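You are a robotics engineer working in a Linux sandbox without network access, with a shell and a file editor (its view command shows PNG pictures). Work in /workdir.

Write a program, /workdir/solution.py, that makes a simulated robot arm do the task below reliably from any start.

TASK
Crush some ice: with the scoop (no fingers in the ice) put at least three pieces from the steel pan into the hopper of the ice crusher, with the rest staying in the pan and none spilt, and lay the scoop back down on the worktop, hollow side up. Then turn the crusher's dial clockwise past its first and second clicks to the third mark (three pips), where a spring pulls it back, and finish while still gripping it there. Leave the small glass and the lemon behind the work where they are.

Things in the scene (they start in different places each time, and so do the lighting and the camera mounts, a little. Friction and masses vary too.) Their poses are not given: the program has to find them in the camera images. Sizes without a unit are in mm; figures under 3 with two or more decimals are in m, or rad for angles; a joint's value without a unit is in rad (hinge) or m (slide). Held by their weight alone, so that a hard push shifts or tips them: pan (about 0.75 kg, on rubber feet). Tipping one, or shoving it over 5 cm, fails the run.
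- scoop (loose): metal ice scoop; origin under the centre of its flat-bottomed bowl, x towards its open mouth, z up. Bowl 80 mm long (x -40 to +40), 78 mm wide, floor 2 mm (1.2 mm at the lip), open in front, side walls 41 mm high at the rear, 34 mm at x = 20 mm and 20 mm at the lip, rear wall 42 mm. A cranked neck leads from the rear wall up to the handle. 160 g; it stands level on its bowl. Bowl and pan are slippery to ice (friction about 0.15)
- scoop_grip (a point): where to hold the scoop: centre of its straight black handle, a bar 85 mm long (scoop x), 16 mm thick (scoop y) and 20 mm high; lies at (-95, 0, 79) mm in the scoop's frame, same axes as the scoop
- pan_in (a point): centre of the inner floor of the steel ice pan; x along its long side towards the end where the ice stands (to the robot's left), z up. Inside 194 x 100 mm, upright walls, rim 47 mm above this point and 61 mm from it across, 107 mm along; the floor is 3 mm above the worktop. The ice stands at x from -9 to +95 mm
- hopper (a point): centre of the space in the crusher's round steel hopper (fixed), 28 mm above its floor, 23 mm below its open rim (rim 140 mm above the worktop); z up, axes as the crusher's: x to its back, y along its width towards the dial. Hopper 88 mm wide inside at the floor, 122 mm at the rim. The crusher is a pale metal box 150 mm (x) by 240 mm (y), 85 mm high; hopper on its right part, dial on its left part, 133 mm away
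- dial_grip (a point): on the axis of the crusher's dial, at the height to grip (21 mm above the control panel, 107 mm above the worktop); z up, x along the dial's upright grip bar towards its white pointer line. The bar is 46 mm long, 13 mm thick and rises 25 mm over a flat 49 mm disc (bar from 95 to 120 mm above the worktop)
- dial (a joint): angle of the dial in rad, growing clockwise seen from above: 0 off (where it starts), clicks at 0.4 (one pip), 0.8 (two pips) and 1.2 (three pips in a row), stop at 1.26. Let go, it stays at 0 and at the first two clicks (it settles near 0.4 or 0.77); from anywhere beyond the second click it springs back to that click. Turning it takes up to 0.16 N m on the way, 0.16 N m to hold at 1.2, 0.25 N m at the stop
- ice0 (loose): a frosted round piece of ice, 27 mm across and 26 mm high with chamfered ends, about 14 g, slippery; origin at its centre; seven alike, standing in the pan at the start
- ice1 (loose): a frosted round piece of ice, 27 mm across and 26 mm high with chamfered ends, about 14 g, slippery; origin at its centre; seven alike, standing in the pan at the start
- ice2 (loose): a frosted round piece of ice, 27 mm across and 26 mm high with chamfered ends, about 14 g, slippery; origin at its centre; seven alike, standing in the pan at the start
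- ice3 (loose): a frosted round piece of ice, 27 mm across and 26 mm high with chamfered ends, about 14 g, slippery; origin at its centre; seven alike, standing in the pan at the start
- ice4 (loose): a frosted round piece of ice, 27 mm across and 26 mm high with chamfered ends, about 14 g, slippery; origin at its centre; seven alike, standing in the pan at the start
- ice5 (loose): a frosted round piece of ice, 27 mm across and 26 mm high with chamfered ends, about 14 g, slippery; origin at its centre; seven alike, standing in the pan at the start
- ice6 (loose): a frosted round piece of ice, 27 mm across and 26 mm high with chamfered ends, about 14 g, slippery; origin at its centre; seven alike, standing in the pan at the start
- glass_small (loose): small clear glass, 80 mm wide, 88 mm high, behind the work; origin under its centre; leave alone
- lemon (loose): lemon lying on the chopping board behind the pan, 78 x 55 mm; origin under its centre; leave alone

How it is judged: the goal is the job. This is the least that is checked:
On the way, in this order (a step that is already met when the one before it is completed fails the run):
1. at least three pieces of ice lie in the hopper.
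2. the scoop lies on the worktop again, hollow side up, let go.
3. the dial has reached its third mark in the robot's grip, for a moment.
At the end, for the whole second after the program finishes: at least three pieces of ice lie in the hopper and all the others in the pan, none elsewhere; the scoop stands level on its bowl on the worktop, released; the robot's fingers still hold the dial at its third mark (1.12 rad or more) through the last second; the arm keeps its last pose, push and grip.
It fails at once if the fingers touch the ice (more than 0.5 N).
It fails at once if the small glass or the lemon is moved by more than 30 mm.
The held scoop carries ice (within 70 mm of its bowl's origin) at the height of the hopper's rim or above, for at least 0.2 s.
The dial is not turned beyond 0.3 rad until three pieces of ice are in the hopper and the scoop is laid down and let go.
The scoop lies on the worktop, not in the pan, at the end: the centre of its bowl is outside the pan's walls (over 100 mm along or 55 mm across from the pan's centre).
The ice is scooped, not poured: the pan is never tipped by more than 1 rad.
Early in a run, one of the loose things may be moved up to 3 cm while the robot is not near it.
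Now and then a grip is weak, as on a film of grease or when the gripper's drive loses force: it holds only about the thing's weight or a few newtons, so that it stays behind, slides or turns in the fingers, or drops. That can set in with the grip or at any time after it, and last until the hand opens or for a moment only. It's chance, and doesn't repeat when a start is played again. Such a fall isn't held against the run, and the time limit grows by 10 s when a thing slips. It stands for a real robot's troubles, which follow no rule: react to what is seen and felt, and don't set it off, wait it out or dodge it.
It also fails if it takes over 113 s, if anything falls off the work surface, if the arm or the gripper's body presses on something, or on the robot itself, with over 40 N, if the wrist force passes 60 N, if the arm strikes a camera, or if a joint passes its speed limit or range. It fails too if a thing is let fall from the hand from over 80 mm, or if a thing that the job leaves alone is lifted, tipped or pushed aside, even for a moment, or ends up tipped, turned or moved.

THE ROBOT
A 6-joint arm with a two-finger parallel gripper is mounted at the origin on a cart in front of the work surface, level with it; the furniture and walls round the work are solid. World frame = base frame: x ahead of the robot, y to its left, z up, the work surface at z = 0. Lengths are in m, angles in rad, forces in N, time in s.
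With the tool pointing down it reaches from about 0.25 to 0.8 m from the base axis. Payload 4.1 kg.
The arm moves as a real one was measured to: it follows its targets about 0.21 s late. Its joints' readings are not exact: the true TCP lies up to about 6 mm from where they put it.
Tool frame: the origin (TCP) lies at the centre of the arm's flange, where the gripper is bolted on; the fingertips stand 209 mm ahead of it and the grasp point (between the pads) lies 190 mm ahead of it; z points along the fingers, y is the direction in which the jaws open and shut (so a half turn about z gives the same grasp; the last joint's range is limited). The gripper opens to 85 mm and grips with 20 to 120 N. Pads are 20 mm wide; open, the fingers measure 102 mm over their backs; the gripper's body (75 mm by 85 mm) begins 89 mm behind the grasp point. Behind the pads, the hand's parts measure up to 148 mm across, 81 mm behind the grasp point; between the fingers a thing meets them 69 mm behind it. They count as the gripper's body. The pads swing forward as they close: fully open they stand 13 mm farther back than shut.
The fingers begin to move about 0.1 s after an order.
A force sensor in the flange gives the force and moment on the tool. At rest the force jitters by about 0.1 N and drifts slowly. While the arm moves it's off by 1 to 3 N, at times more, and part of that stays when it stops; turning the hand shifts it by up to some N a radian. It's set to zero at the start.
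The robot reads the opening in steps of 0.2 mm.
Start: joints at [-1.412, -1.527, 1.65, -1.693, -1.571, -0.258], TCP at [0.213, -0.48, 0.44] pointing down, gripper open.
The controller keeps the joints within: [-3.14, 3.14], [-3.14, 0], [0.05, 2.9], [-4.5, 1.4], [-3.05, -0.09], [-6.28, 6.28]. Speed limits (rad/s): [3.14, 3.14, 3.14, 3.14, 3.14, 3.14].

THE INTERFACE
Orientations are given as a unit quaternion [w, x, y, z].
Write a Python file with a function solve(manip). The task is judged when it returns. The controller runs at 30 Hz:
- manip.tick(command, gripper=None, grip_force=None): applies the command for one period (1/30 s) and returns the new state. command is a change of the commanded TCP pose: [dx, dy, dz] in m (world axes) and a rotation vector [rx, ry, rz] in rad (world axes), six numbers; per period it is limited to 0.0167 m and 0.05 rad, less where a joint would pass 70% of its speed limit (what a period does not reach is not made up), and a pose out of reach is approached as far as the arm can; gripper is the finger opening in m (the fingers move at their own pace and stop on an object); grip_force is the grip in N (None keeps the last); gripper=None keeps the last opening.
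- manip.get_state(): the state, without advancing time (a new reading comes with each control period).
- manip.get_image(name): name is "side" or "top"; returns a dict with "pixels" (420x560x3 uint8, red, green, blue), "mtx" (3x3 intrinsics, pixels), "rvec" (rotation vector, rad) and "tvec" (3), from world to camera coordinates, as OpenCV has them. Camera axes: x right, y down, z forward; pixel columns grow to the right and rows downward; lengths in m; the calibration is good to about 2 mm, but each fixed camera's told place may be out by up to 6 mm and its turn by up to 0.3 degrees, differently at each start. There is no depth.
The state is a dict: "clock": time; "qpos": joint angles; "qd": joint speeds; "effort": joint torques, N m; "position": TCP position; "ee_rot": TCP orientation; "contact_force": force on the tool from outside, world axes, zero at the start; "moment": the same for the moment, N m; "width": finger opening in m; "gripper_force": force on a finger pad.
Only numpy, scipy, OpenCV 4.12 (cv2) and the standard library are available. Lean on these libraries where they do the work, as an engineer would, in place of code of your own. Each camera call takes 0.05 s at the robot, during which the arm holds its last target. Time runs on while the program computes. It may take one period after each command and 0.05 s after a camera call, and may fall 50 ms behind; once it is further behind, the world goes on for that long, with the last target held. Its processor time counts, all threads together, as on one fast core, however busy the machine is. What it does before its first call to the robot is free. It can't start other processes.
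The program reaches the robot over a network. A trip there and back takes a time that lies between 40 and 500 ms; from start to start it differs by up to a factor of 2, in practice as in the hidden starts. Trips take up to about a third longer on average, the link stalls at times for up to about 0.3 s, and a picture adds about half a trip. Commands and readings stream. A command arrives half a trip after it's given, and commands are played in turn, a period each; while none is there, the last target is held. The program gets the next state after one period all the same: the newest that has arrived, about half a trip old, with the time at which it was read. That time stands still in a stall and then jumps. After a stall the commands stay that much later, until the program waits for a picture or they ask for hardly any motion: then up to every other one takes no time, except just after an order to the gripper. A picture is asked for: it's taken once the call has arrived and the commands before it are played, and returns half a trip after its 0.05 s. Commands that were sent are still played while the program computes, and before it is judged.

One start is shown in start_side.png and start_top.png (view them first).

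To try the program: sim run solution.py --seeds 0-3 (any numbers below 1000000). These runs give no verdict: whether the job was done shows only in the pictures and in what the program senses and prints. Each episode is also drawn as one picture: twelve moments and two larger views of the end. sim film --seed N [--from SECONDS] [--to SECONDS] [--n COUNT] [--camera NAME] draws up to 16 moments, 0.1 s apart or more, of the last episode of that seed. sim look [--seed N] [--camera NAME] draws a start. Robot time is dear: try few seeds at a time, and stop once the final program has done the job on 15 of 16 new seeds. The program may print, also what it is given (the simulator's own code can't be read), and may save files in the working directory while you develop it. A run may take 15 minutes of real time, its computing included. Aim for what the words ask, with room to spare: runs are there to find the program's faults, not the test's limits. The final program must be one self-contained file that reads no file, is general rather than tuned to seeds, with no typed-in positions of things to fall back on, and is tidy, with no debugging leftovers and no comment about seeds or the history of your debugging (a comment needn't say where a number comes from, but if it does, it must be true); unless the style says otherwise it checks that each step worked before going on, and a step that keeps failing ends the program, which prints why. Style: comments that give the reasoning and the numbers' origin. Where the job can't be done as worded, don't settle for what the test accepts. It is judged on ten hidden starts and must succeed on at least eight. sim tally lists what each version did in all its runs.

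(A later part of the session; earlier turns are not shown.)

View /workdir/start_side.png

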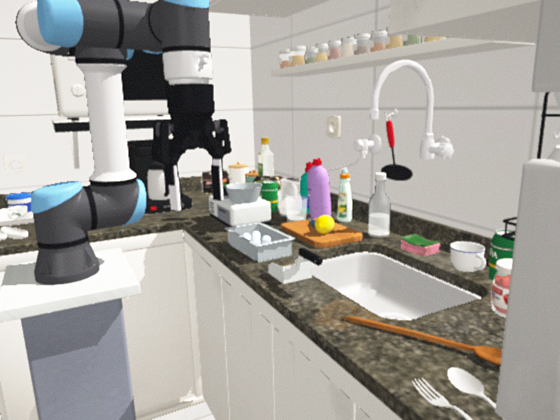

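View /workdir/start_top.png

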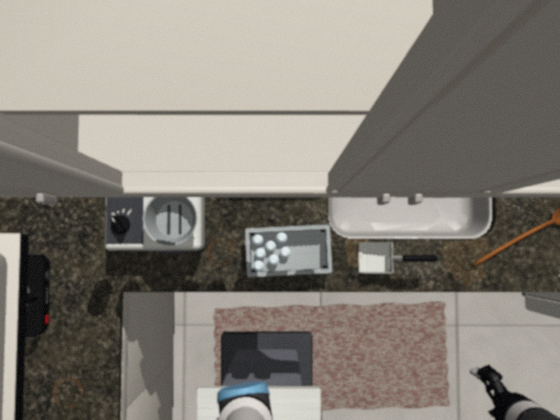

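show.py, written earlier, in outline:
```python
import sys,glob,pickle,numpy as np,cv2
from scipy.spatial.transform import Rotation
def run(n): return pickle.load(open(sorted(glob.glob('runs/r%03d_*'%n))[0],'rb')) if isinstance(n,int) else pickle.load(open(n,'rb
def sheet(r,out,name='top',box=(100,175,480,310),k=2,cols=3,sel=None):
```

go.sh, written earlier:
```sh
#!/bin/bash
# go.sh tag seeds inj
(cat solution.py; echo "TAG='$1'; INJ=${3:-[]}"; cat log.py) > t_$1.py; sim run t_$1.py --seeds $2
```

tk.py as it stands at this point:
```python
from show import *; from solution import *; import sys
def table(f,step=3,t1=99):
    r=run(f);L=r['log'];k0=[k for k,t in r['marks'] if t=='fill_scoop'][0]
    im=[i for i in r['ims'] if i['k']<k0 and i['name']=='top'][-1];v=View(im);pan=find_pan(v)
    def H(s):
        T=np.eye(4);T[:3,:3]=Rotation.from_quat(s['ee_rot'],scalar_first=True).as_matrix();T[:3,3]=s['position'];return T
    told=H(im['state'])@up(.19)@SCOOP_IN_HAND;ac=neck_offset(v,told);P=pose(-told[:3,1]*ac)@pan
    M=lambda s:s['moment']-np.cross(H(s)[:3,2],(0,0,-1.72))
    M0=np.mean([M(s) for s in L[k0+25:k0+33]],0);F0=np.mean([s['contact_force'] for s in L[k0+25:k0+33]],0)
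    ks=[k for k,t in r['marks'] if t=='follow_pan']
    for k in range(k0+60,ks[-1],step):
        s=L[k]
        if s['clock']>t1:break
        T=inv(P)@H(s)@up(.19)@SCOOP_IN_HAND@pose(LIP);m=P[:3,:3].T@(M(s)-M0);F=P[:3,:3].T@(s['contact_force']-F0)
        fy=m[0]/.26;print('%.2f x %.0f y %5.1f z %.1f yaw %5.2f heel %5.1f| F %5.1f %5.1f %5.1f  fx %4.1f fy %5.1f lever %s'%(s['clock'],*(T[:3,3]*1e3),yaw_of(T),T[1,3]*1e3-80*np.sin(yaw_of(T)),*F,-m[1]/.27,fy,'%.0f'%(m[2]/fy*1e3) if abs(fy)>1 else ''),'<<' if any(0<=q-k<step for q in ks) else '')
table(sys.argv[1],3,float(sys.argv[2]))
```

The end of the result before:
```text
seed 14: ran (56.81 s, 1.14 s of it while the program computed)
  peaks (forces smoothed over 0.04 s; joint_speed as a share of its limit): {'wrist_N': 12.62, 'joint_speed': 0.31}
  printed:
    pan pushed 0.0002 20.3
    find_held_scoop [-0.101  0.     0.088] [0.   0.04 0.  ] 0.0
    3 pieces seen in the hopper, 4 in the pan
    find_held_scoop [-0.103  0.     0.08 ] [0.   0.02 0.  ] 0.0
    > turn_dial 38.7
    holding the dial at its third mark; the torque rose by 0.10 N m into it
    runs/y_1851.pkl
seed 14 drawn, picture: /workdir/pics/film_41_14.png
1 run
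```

```bash
cd /workdir && ./go.sh y0 0 && python3 - <<'E'
from show import *
r=run(sorted(glob.glob('runs/y0_*'))[0]);sheet(r,'/tmp/a.png',k=3,cols=2,box=(150,180,460,290),sel=range(4,40))
E
```

View /tmp/a.png

```text
seed 0: ran (53.34 s, 1.07 s of it while the program computed)
  peaks (forces smoothed over 0.04 s; joint_speed as a share of its limit): {'wrist_N': 5.13, 'joint_speed': 0.35}
  printed:
    pan pushed 0.0002 18.4
    find_held_scoop [-0.093  0.     0.08 ] [0.   0.08 0.  ] 0.0
    4 pieces seen in the hopper, 3 in the pan
    find_held_scoop [-0.097  0.     0.077] [0.   0.02 0.  ] 0.0
    > turn_dial 36.5
    holding the dial at its third mark; the torque rose by 0.12 N m into it
    runs/y0_2658.pkl
seed 0 drawn, picture: /workdir/pics/film_42_0.png
1 run
```

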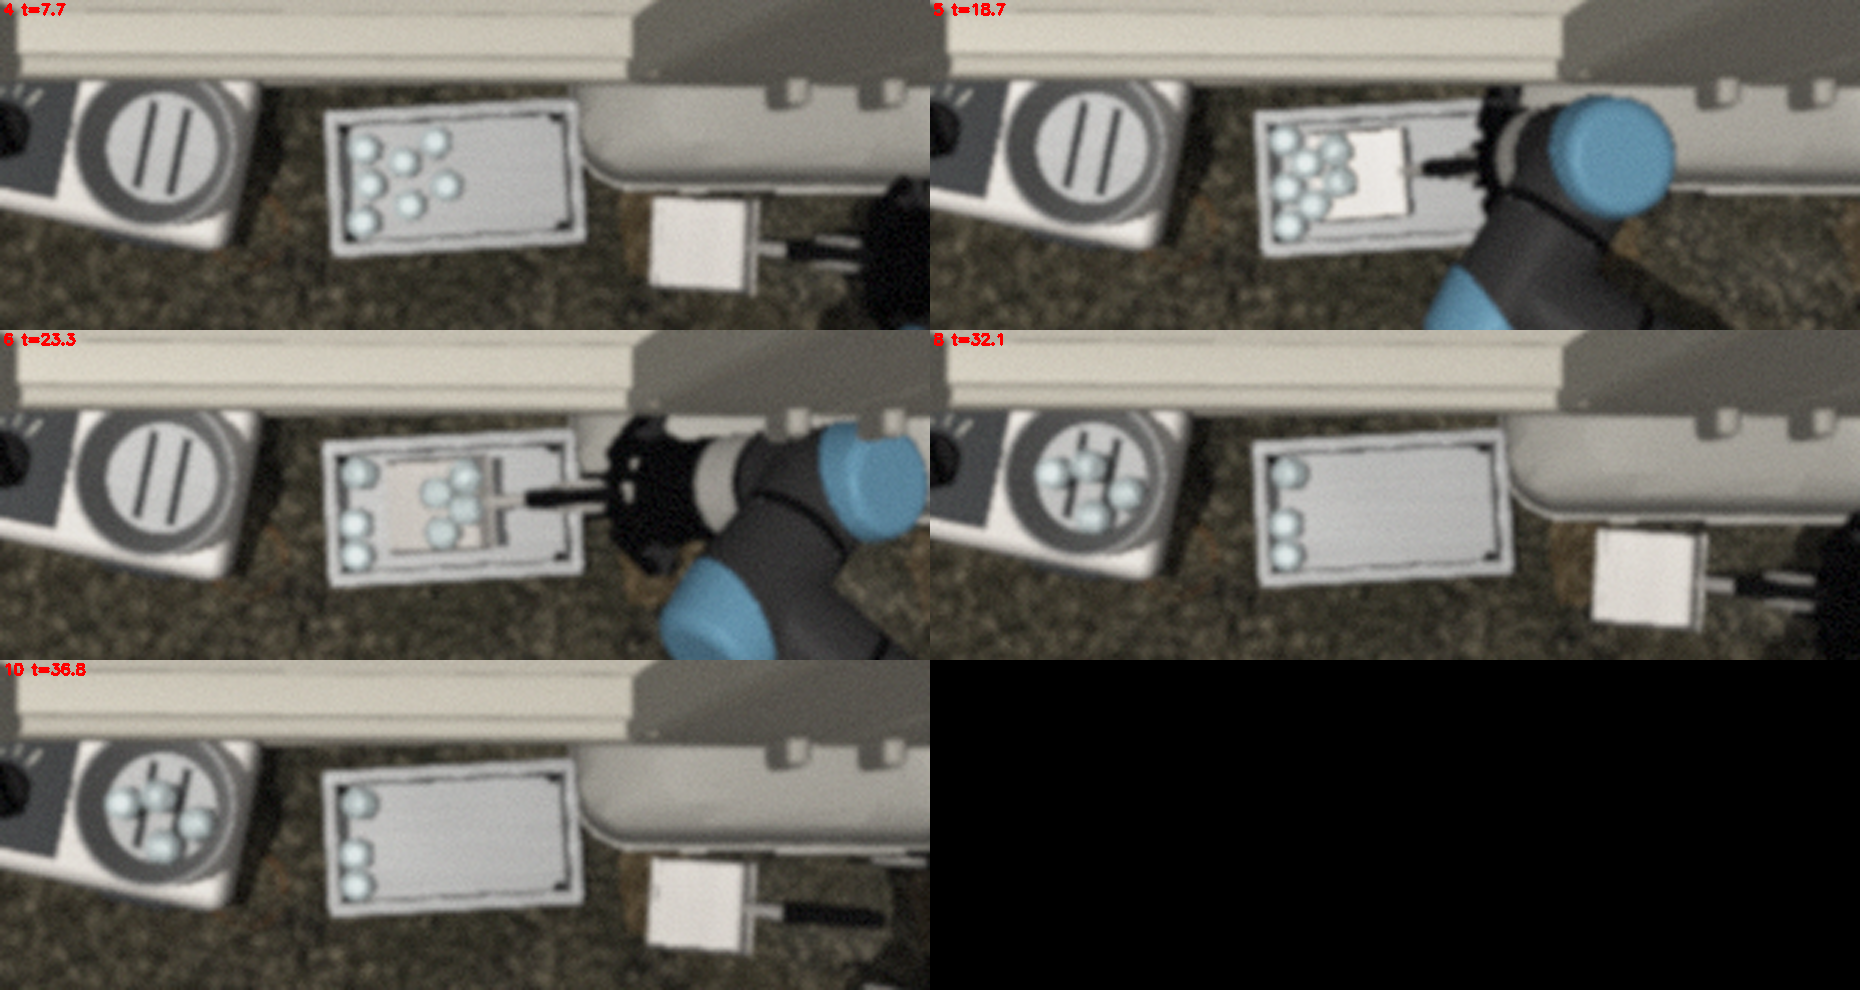

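```bash
cd /workdir && cat >> log.py <<'E'
if TAG.startswith('z'):
    _fs=Job.fill_scoop;_ch=Job.check_held
    def _fs3(self):
        self.true=self.lip
        if not self.rounds: self.lip=self.lip@pose((.027,0,0))
        _fs(self)
    def _ch3(self,v): self.lip=self.true;_ch(self,v)
    Job.fill_scoop=_fs3;Job.check_held=_ch3
E
./go.sh z 15 && python3 - <<'E'
from show import *
r=run(sorted(glob.glob('runs/z_*'))[0]);sheet(r,'/tmp/a.png',k=3,cols=2,box=(150,180,460,290),sel=range(4,40))
E
```

View /tmp/a.png

```text
seed 15: ran (111.22 s, 1.66 s of it while the program computed)
  peaks (forces smoothed over 0.04 s; joint_speed as a share of its limit): {'wrist_N': 38.2, 'joint_speed': 0.33}
  printed:
    pan pushed 0.0023 18.8
    find_held_scoop [-0.093  0.     0.078] [0. 0. 0.] 0.0
    0 pieces seen in the hopper, 1 in the pan
    find_held_scoop [-0.092  0.     0.08 ] [0.   0.04 0.  ] 0.0
    pan pushed 0.0166 46.6
    find_held_scoop [-0.094  0.     0.077] [ 0. -0.  0.] 0.0
    0 pieces seen in the hopper, 2 in the pan
    find_held_scoop [-0.098  0.     0.077] [ 0.   -0.02  0.  ] 0.0
    pan pushed 0.006 72.6
    find_held_scoop [-0.095  0.     0.075] [0. 0. 0.] 0.0
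    3 pieces seen in the hopper, 1 in the pan
    find_held_scoop [-0.097  0.     0.077] [0.   0.02 0.  ] 0.0
    > turn_dial 92.7
    holding the dial at its third mark; the torque rose by 0.11 N m into it
    runs/z_2566.pkl
seed 15 drawn, picture: /workdir/pics/film_43_15.png
1 run
```

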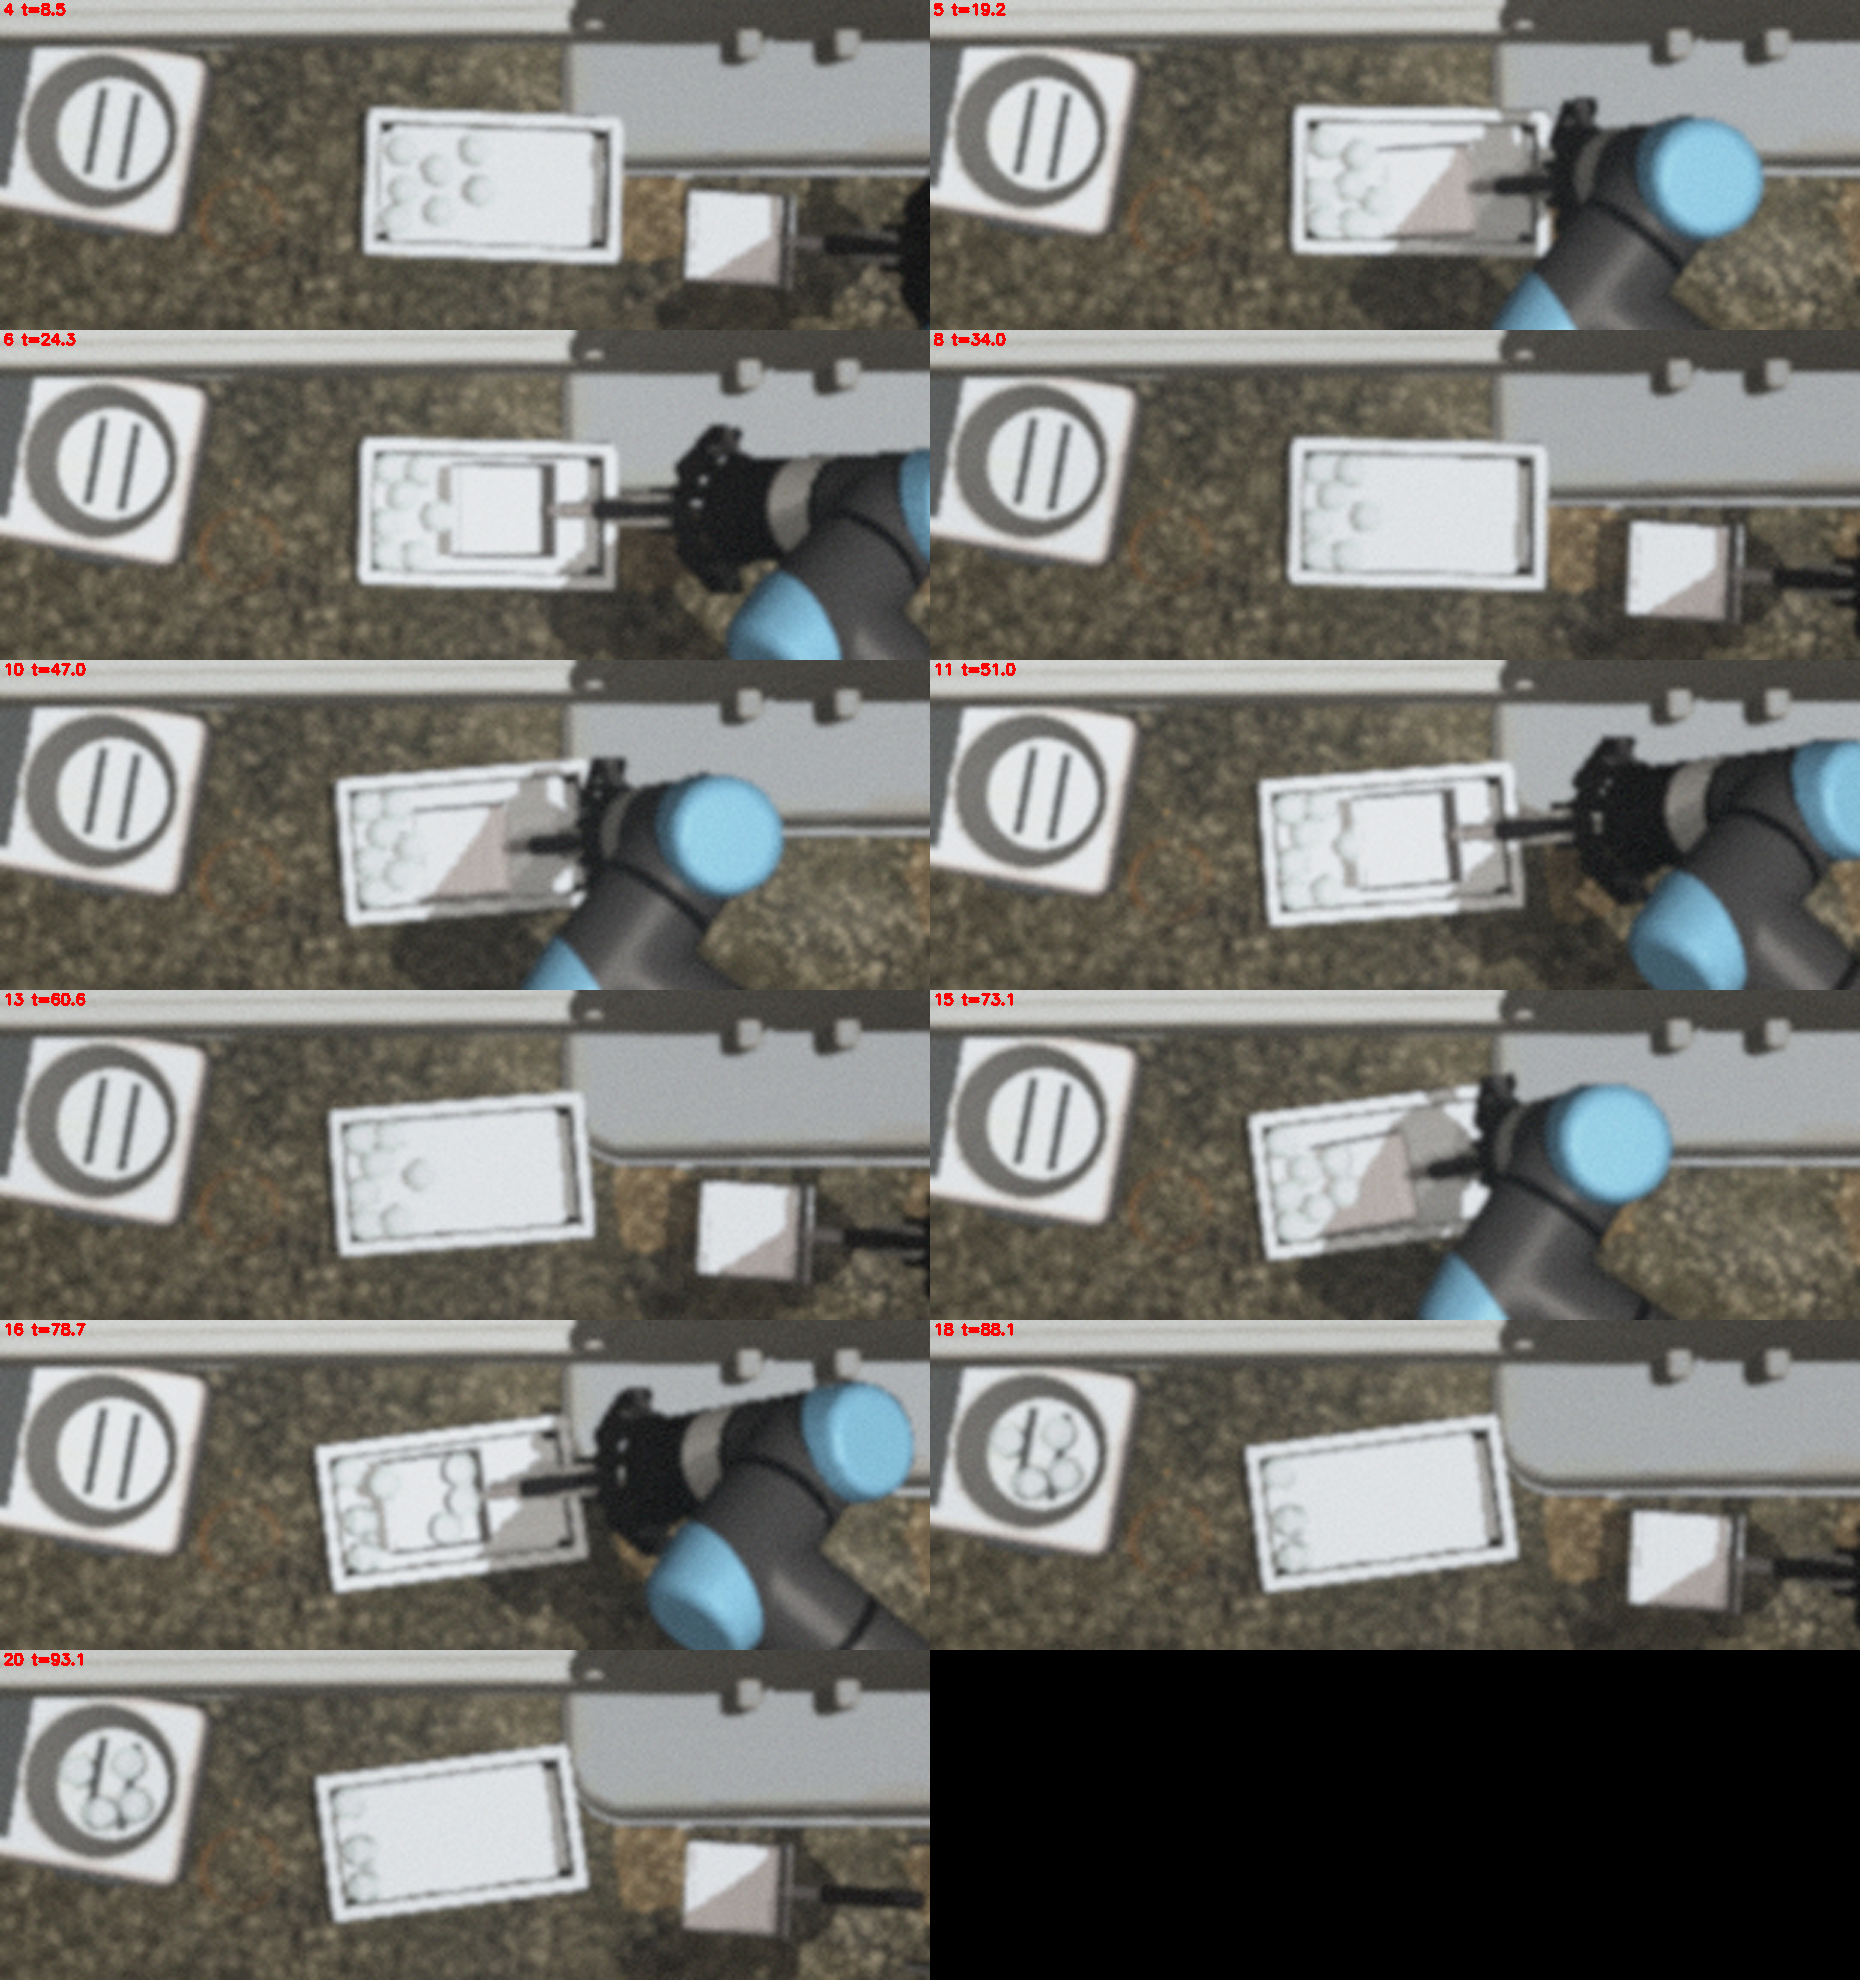

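```bash
cd /workdir && python3 - <<'E'
from show import *
r=run('runs/z_2566.pkl');plot(r,'/tmp/c.png',0,112,W=1900,H=130)
s=open('tk.py').read()
s=s.replace("if t=='fill_scoop'][0]","if t=='fill_scoop'][int(sys.argv[3])]").replace("told=H(im['state'])@up(.19)@SCOOP_IN_HAND;ac=neck_offset(v,told)","i0=[i for i in r['ims'] if i['state']['width']<.02][0];told=H(i0['state'])@up(.19)@SCOOP_IN_HAND;ac=neck_offset(View(i0),told)").replace("range(k0+60,ks[-1],step)","range(k0+60,min(q for q in ks if q>k0),step)").replace("sys.argv[1],3,","sys.argv[1],4,")
open('tk.py','w').write(s)
E
python3 tk.py runs/z_2566.pkl 200 1; echo; python3 tk.py runs/z_2566.pkl 200 2
```

View /tmp/c.png

```text
40.02 x 8 y  -4.9 z 4.7 yaw  0.00 heel  -4.9| F  -0.2  -0.2  -0.0  fx  0.0 fy   0.0 lever  
40.16 x 8 y  -4.9 z 4.2 yaw  0.00 heel  -4.9| F  -0.5  -0.4   0.6  fx -0.1 fy  -0.0 lever  
40.28 x 8 y  -4.9 z 3.7 yaw  0.00 heel  -4.9| F  -0.3  -0.3   0.1  fx  0.0 fy   0.0 lever  
40.43 x 8 y  -5.0 z 3.1 yaw  0.00 heel  -5.0| F  -0.7  -0.2   1.0  fx  0.5 fy   0.2 lever  
40.57 x 8 y  -5.0 z 2.7 yaw -0.00 heel  -5.0| F  -0.9  -0.2   2.0  fx  1.0 fy   0.2 lever  
40.70 x 8 y  -5.1 z 2.2 yaw -0.00 heel  -5.1| F  -0.8  -0.2   2.7  fx  1.4 fy   0.3 lever  
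40.80 x 8 y  -5.2 z 2.0 yaw -0.00 heel  -5.2| F  -1.2   0.2   3.2  fx  1.7 fy   0.6 lever  
40.94 x 9 y  -6.8 z 2.2 yaw -0.00 heel  -6.8| F  -0.4  -0.3   2.9  fx  1.6 fy   0.9 lever  
41.08 x 11 y  -9.7 z 2.9 yaw  0.00 heel  -9.7| F  -1.6   0.3   0.6  fx  0.9 fy   0.4 lever  
41.22 x 13 y  -8.7 z 3.2 yaw  0.03 heel -10.8| F  -1.2   3.5   0.3  fx  0.1 fy   4.5 lever 69 
41.35 x 15 y  -5.4 z 3.3 yaw  0.08 heel -11.5| F  -0.2   3.1   1.3  fx  0.1 fy   4.3 lever 73 
41.48 x 15 y  -1.9 z 3.3 yaw  0.12 heel -11.8| F  -0.6   2.7   1.1  fx  0.2 fy   4.2 lever 67 
41.63 x 14 y   1.9 z 3.4 yaw  0.16 heel -11.3| F   0.5  -0.2   0.7  fx  0.5 fy  -0.5 lever  
41.72 x 14 y   4.5 z 3.4 yaw  0.18 heel  -9.6| F   0.1  -0.3   0.1  fx  0.5 fy  -0.2 lever  
41.90 x 14 y   9.8 z 3.5 yaw  0.17 heel  -4.0| F  -0.4  -0.1   0.7  fx  0.2 fy  -0.1 lever  
42.02 x 17 y  11.4 z 3.5 yaw  0.15 heel  -0.5| F  -0.5  -0.6  -0.3  fx  0.2 fy  -0.0 lever  
42.16 x 22 y  11.9 z 3.5 yaw  0.10 heel   3.9| F  -0.1  -1.5   0.1  fx  0.1 fy  -0.6 lever  
42.27 x 26 y  11.8 z 3.5 yaw  0.05 heel   7.6| F  -1.8   0.5  -0.8  fx  0.1 fy  -0.3 lever  
42.42 x 31 y   9.4 z 3.5 yaw -0.02 heel  10.9| F  -0.5  -0.1  -0.9  fx  0.1 fy   0.2 lever  
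42.54 x 33 y   5.6 z 3.5 yaw -0.08 heel  11.8| F  -0.4  -0.8   0.2  fx -0.1 fy  -0.9 lever  
42.66 x 33 y   2.3 z 3.5 yaw -0.12 heel  12.1| F  -0.3  -1.2  -0.6  fx -0.1 fy  -1.3 lever 66 
42.83 x 32 y  -2.7 z 3.4 yaw -0.17 heel  10.8| F  -0.5  -0.1  -0.9  fx  0.0 fy   0.4 lever  
42.97 x 31 y  -7.0 z 3.4 yaw -0.18 heel   7.3| F  -1.0  -0.1  -0.5  fx -0.0 fy   0.3 lever  
43.07 x 31 y  -9.7 z 3.4 yaw -0.17 heel   4.0| F  -1.2   0.5  -0.1  fx  0.0 fy   0.2 lever  
43.21 x 34 y -11.3 z 3.3 yaw -0.14 heel   0.0| F  -1.0   3.1  -0.1  fx -0.3 fy   2.6 lever 109 
43.33 x 38 y -11.5 z 3.3 yaw -0.10 heel  -3.7| F  -2.6   4.3   1.3  fx -0.3 fy   3.9 lever 116 
43.44 x 42 y -11.4 z 3.3 yaw -0.05 heel  -7.5| F  -1.9   3.1   1.6  fx -0.2 fy   3.5 lever 123 
43.58 x 46 y  -9.2 z 3.4 yaw  0.02 heel -10.7| F  -3.4   3.1   0.8  fx -2.5 fy   3.6 lever 34 
43.76 x 47 y  -4.4 z 3.5 yaw  0.10 heel -12.2| F  -1.6  -0.5   1.3  fx -1.5 fy  -1.0 lever 427 
43.90 x 46 y  -0.7 z 3.5 yaw  0.15 heel -12.4| F  -1.9  -1.9   1.0  fx -1.7 fy  -2.5 lever 215 
44.03 x 44 y   3.3 z 3.6 yaw  0.17 heel -10.6| F  -1.7  -3.3   0.4  fx -1.6 fy  -4.5 lever 140 
44.16 x 43 y   7.3 z 3.6 yaw  0.18 heel  -7.0| F  -1.5  -3.5   1.6  fx -1.9 fy  -4.4 lever 142 
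44.29 x 43 y  10.2 z 3.7 yaw  0.16 heel  -2.8| F  -3.1  -3.2   1.6  fx -2.3 fy  -4.1 lever 144 
44.41 x 45 y  11.2 z 3.6 yaw  0.13 heel   0.8| F  -3.4  -2.5   0.1  fx -2.9 fy  -3.4 lever 149 
44.56 x 49 y  11.4 z 3.7 yaw  0.07 heel   5.7| F  -5.6  -3.2   3.1  fx -4.5 fy  -3.7 lever 126 
44.69 x 52 y  10.5 z 3.6 yaw  0.01 heel   9.8| F  -2.7  -0.8   1.3  fx -2.8 fy   0.5 lever  
44.80 x 54 y   8.0 z 3.5 yaw -0.04 heel  11.4| F  -0.2  -0.5  -0.9  fx  0.0 fy   0.2 lever  
44.96 x 52 y   3.3 z 3.4 yaw -0.11 heel  12.2| F  -0.8  -0.4  -0.8  fx -0.1 fy   0.4 lever  
45.09 x 49 y  -0.4 z 3.4 yaw -0.15 heel  11.9| F  -0.6  -0.7  -1.3  fx  0.0 fy   0.4 lever  
45.23 x 46 y  -4.0 z 3.2 yaw -0.18 heel  10.0| F   0.2   4.9   0.4  fx  0.9 fy   7.3 lever 125 
45.37 x 45 y  -8.4 z 3.2 yaw -0.18 heel   5.7| F  -1.8   4.6   1.3  fx -0.3 fy   5.8 lever 115 
45.49 x 46 y -10.6 z 3.3 yaw -0.16 heel   1.8| F  -2.4   4.2   0.7  fx -0.7 fy   5.7 lever 115 
45.63 x 50 y -11.3 z 3.2 yaw -0.11 heel  -2.5| F  -1.3   3.7   0.8  fx -0.7 fy   5.7 lever 115 
45.77 x 55 y -11.3 z 3.3 yaw -0.05 heel  -7.1| F  -2.1   3.4   0.6  fx -0.6 fy   5.3 lever 121 
45.86 x 57 y -10.3 z 3.3 yaw -0.01 heel  -9.5| F  -2.1   2.2   1.5  fx -1.1 fy   3.1 lever 130 
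46.02 x 60 y  -6.4 z 3.5 yaw  0.07 heel -11.7| F   0.3  -1.2   0.3  fx -0.3 fy  -0.5 lever  
46.15 x 59 y  -3.2 z 3.6 yaw  0.12 heel -12.8| F  -3.0  -3.2   1.1  fx -2.2 fy  -4.3 lever 151 
46.27 x 57 y   0.1 z 3.6 yaw  0.16 heel -12.4| F  -1.8  -2.6   1.3  fx -2.1 fy  -4.1 lever 149 
46.42 x 55 y   5.0 z 3.6 yaw  0.18 heel  -9.2| F  -3.0  -1.9   2.0  fx -3.4 fy  -2.9 lever 147 
46.56 x 55 y   9.4 z 3.5 yaw  0.17 heel  -4.5| F  -3.5  -0.5   0.9  fx -3.1 fy  -0.4 lever  <<

66.51 x 8 y  -5.0 z 4.2 yaw  0.00 heel  -5.0| F  -0.5   0.1   0.7  fx  0.8 fy   0.2 lever  
66.65 x 8 y  -5.1 z 3.7 yaw -0.00 heel  -5.1| F  -0.6  -0.0   1.7  fx  1.3 fy   0.3 lever  
66.75 x 8 y  -5.1 z 3.4 yaw -0.00 heel  -5.1| F  -0.3  -0.0   2.1  fx  1.7 fy   0.4 lever  
66.92 x 8 y  -5.8 z 3.2 yaw -0.00 heel  -5.8| F  -0.7   0.2   2.6  fx  2.0 fy   1.0 lever 80 
67.05 x 10 y  -8.4 z 3.9 yaw -0.00 heel  -8.4| F  -0.1   0.6   1.0  fx  1.3 fy   0.6 lever  
67.18 x 12 y  -9.5 z 4.3 yaw  0.01 heel -10.2| F  -1.5   3.4   0.1  fx  0.3 fy   4.4 lever 70 
67.31 x 14 y  -7.4 z 4.6 yaw  0.05 heel -11.2| F  -0.6   3.7  -0.2  fx  0.1 fy   4.3 lever 64 
67.46 x 15 y  -3.3 z 4.6 yaw  0.10 heel -11.7| F  -0.6   3.6  -0.5  fx  0.2 fy   4.4 lever 69 
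67.58 x 15 y  -0.1 z 4.7 yaw  0.15 heel -11.8| F  -0.7   1.9  -0.6  fx  0.3 fy   2.5 lever 66 
67.67 x 14 y   2.1 z 4.7 yaw  0.17 heel -11.1| F   0.2   0.2  -0.6  fx  0.6 fy  -0.4 lever  
67.84 x 14 y   7.7 z 4.7 yaw  0.18 heel  -6.7| F   0.6  -1.1  -0.2  fx  0.3 fy  -0.2 lever  
67.98 x 15 y  10.8 z 4.8 yaw  0.16 heel  -2.2| F   0.6  -0.8   0.2  fx  0.2 fy  -0.0 lever  
68.07 x 18 y  11.6 z 4.8 yaw  0.14 heel   0.3| F  -0.4  -0.8  -1.0  fx  0.3 fy   0.0 lever  
68.25 x 25 y  11.9 z 4.8 yaw  0.07 heel   6.2| F   0.2   0.3  -1.4  fx  0.1 fy  -0.5 lever  
68.38 x 30 y  10.8 z 4.8 yaw  0.01 heel  10.0| F  -0.6   0.5  -1.8  fx  0.2 fy   0.2 lever  
68.50 x 33 y   7.7 z 4.8 yaw -0.05 heel  11.5| F   0.3  -0.6  -1.4  fx  0.2 fy   0.0 lever  
68.63 x 34 y   3.6 z 4.9 yaw -0.11 heel  11.9| F  -0.8  -2.0  -0.8  fx -0.0 fy  -1.8 lever 69 
68.78 x 33 y  -0.3 z 4.9 yaw -0.15 heel  11.9| F   0.2  -0.6  -1.2  fx  0.1 fy   0.2 lever  
68.92 x 31 y  -4.7 z 4.8 yaw -0.18 heel   9.4| F  -0.1  -0.5  -1.8  fx  0.1 fy   0.4 lever  
69.04 x 31 y  -8.5 z 4.8 yaw -0.18 heel   5.7| F   0.1   0.4  -1.0  fx -0.0 fy   0.3 lever  
69.19 x 33 y -11.1 z 4.7 yaw -0.15 heel   1.1| F  -1.1   0.9  -1.2  fx -0.2 fy   1.9 lever 104 
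69.30 x 36 y -11.4 z 4.6 yaw -0.12 heel  -1.9| F  -1.8   2.2  -1.1  fx -0.2 fy   3.5 lever 113 
69.44 x 41 y -11.5 z 4.6 yaw -0.06 heel  -6.6| F  -1.4   3.1  -0.3  fx -0.1 fy   4.2 lever 120 
69.48 x 42 y -11.3 z 4.6 yaw -0.04 heel  -8.0| F  -1.4   2.4  -0.4  fx -0.1 fy   3.3 lever 120 
69.71 x 47 y  -6.3 z 4.8 yaw  0.07 heel -11.6| F  -2.0   0.1   0.6  fx -1.7 fy   0.5 lever  
69.84 x 47 y  -3.2 z 4.8 yaw  0.11 heel -12.4| F  -2.0  -0.1  -0.3  fx -2.1 fy  -0.7 lever  
69.98 x 45 y  -0.1 z 4.9 yaw  0.15 heel -12.4| F  -2.5  -2.4   0.8  fx -2.4 fy  -2.6 lever 184 
70.10 x 44 y   3.2 z 4.9 yaw  0.17 heel -10.6| F  -3.0  -2.3   0.5  fx -3.2 fy  -2.5 lever 160 
70.23 x 43 y   7.8 z 4.8 yaw  0.18 heel  -6.5| F   0.1  -1.3  -0.2  fx -0.8 fy  -0.2 lever  
70.33 x 43 y  10.3 z 4.8 yaw  0.17 heel  -3.2| F   0.4  -0.6  -0.4  fx  0.2 fy  -0.0 lever  
70.51 x 46 y  11.8 z 4.8 yaw  0.12 heel   2.0| F   0.1  -0.4  -1.1  fx  0.1 fy  -0.0 lever  
70.64 x 48 y  12.0 z 4.8 yaw  0.07 heel   6.6| F  -2.1   0.8   0.0  fx -1.5 fy   0.8 lever  
70.78 x 51 y  10.1 z 4.9 yaw  0.00 heel  10.0| F  -5.0  -2.1   1.3  fx -4.2 fy  -2.0 lever 72 
70.92 x 53 y   6.1 z 5.0 yaw -0.06 heel  11.1| F  -1.3  -3.9  -1.5  fx -1.0 fy  -4.5 lever 80 
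71.06 x 53 y   2.1 z 5.0 yaw -0.12 heel  11.8| F  -0.0  -3.4  -1.6  fx -0.6 fy  -4.2 lever 74 
71.17 x 51 y  -0.9 z 4.9 yaw -0.16 heel  11.5| F  -0.6  -1.6  -1.0  fx  0.0 fy  -1.3 lever 68 
71.31 x 49 y  -4.9 z 4.8 yaw -0.18 heel   9.3| F   1.0  -0.3  -0.8  fx -0.2 fy   0.5 lever  
71.44 x 47 y  -8.9 z 4.8 yaw -0.18 heel   5.2| F  -0.3   1.4  -0.8  fx -0.3 fy   2.2 lever 104 
71.57 x 48 y -10.5 z 4.6 yaw -0.16 heel   1.9| F  -1.1   5.0  -0.2  fx -0.6 fy   5.7 lever 112 
71.71 x 51 y -11.2 z 4.6 yaw -0.11 heel  -2.5| F  -0.8   4.8  -0.3  fx -0.8 fy   5.6 lever 116 
71.84 x 56 y -11.3 z 4.6 yaw -0.05 heel  -7.1| F  -1.7   3.1  -0.9  fx -0.5 fy   5.0 lever 121 
71.97 x 59 y  -9.5 z 4.7 yaw  0.01 heel -10.4| F  -2.8   0.7   1.0  fx -2.9 fy   1.4 lever 50 
72.12 x 61 y  -5.6 z 4.8 yaw  0.08 heel -11.8| F   0.5   0.4  -1.2  fx  0.3 fy  -0.2 lever  
72.23 x 61 y  -2.3 z 4.8 yaw  0.12 heel -12.2| F  -0.1   0.8  -1.4  fx  0.4 fy  -0.2 lever  
72.34 x 59 y   0.7 z 4.8 yaw  0.16 heel -11.8| F   0.0   0.2  -0.6  fx  0.4 fy  -0.3 lever  
72.51 x 57 y   6.0 z 4.8 yaw  0.18 heel  -8.3| F   0.6  -0.3  -0.4  fx  0.2 fy  -0.3 lever  <<
```

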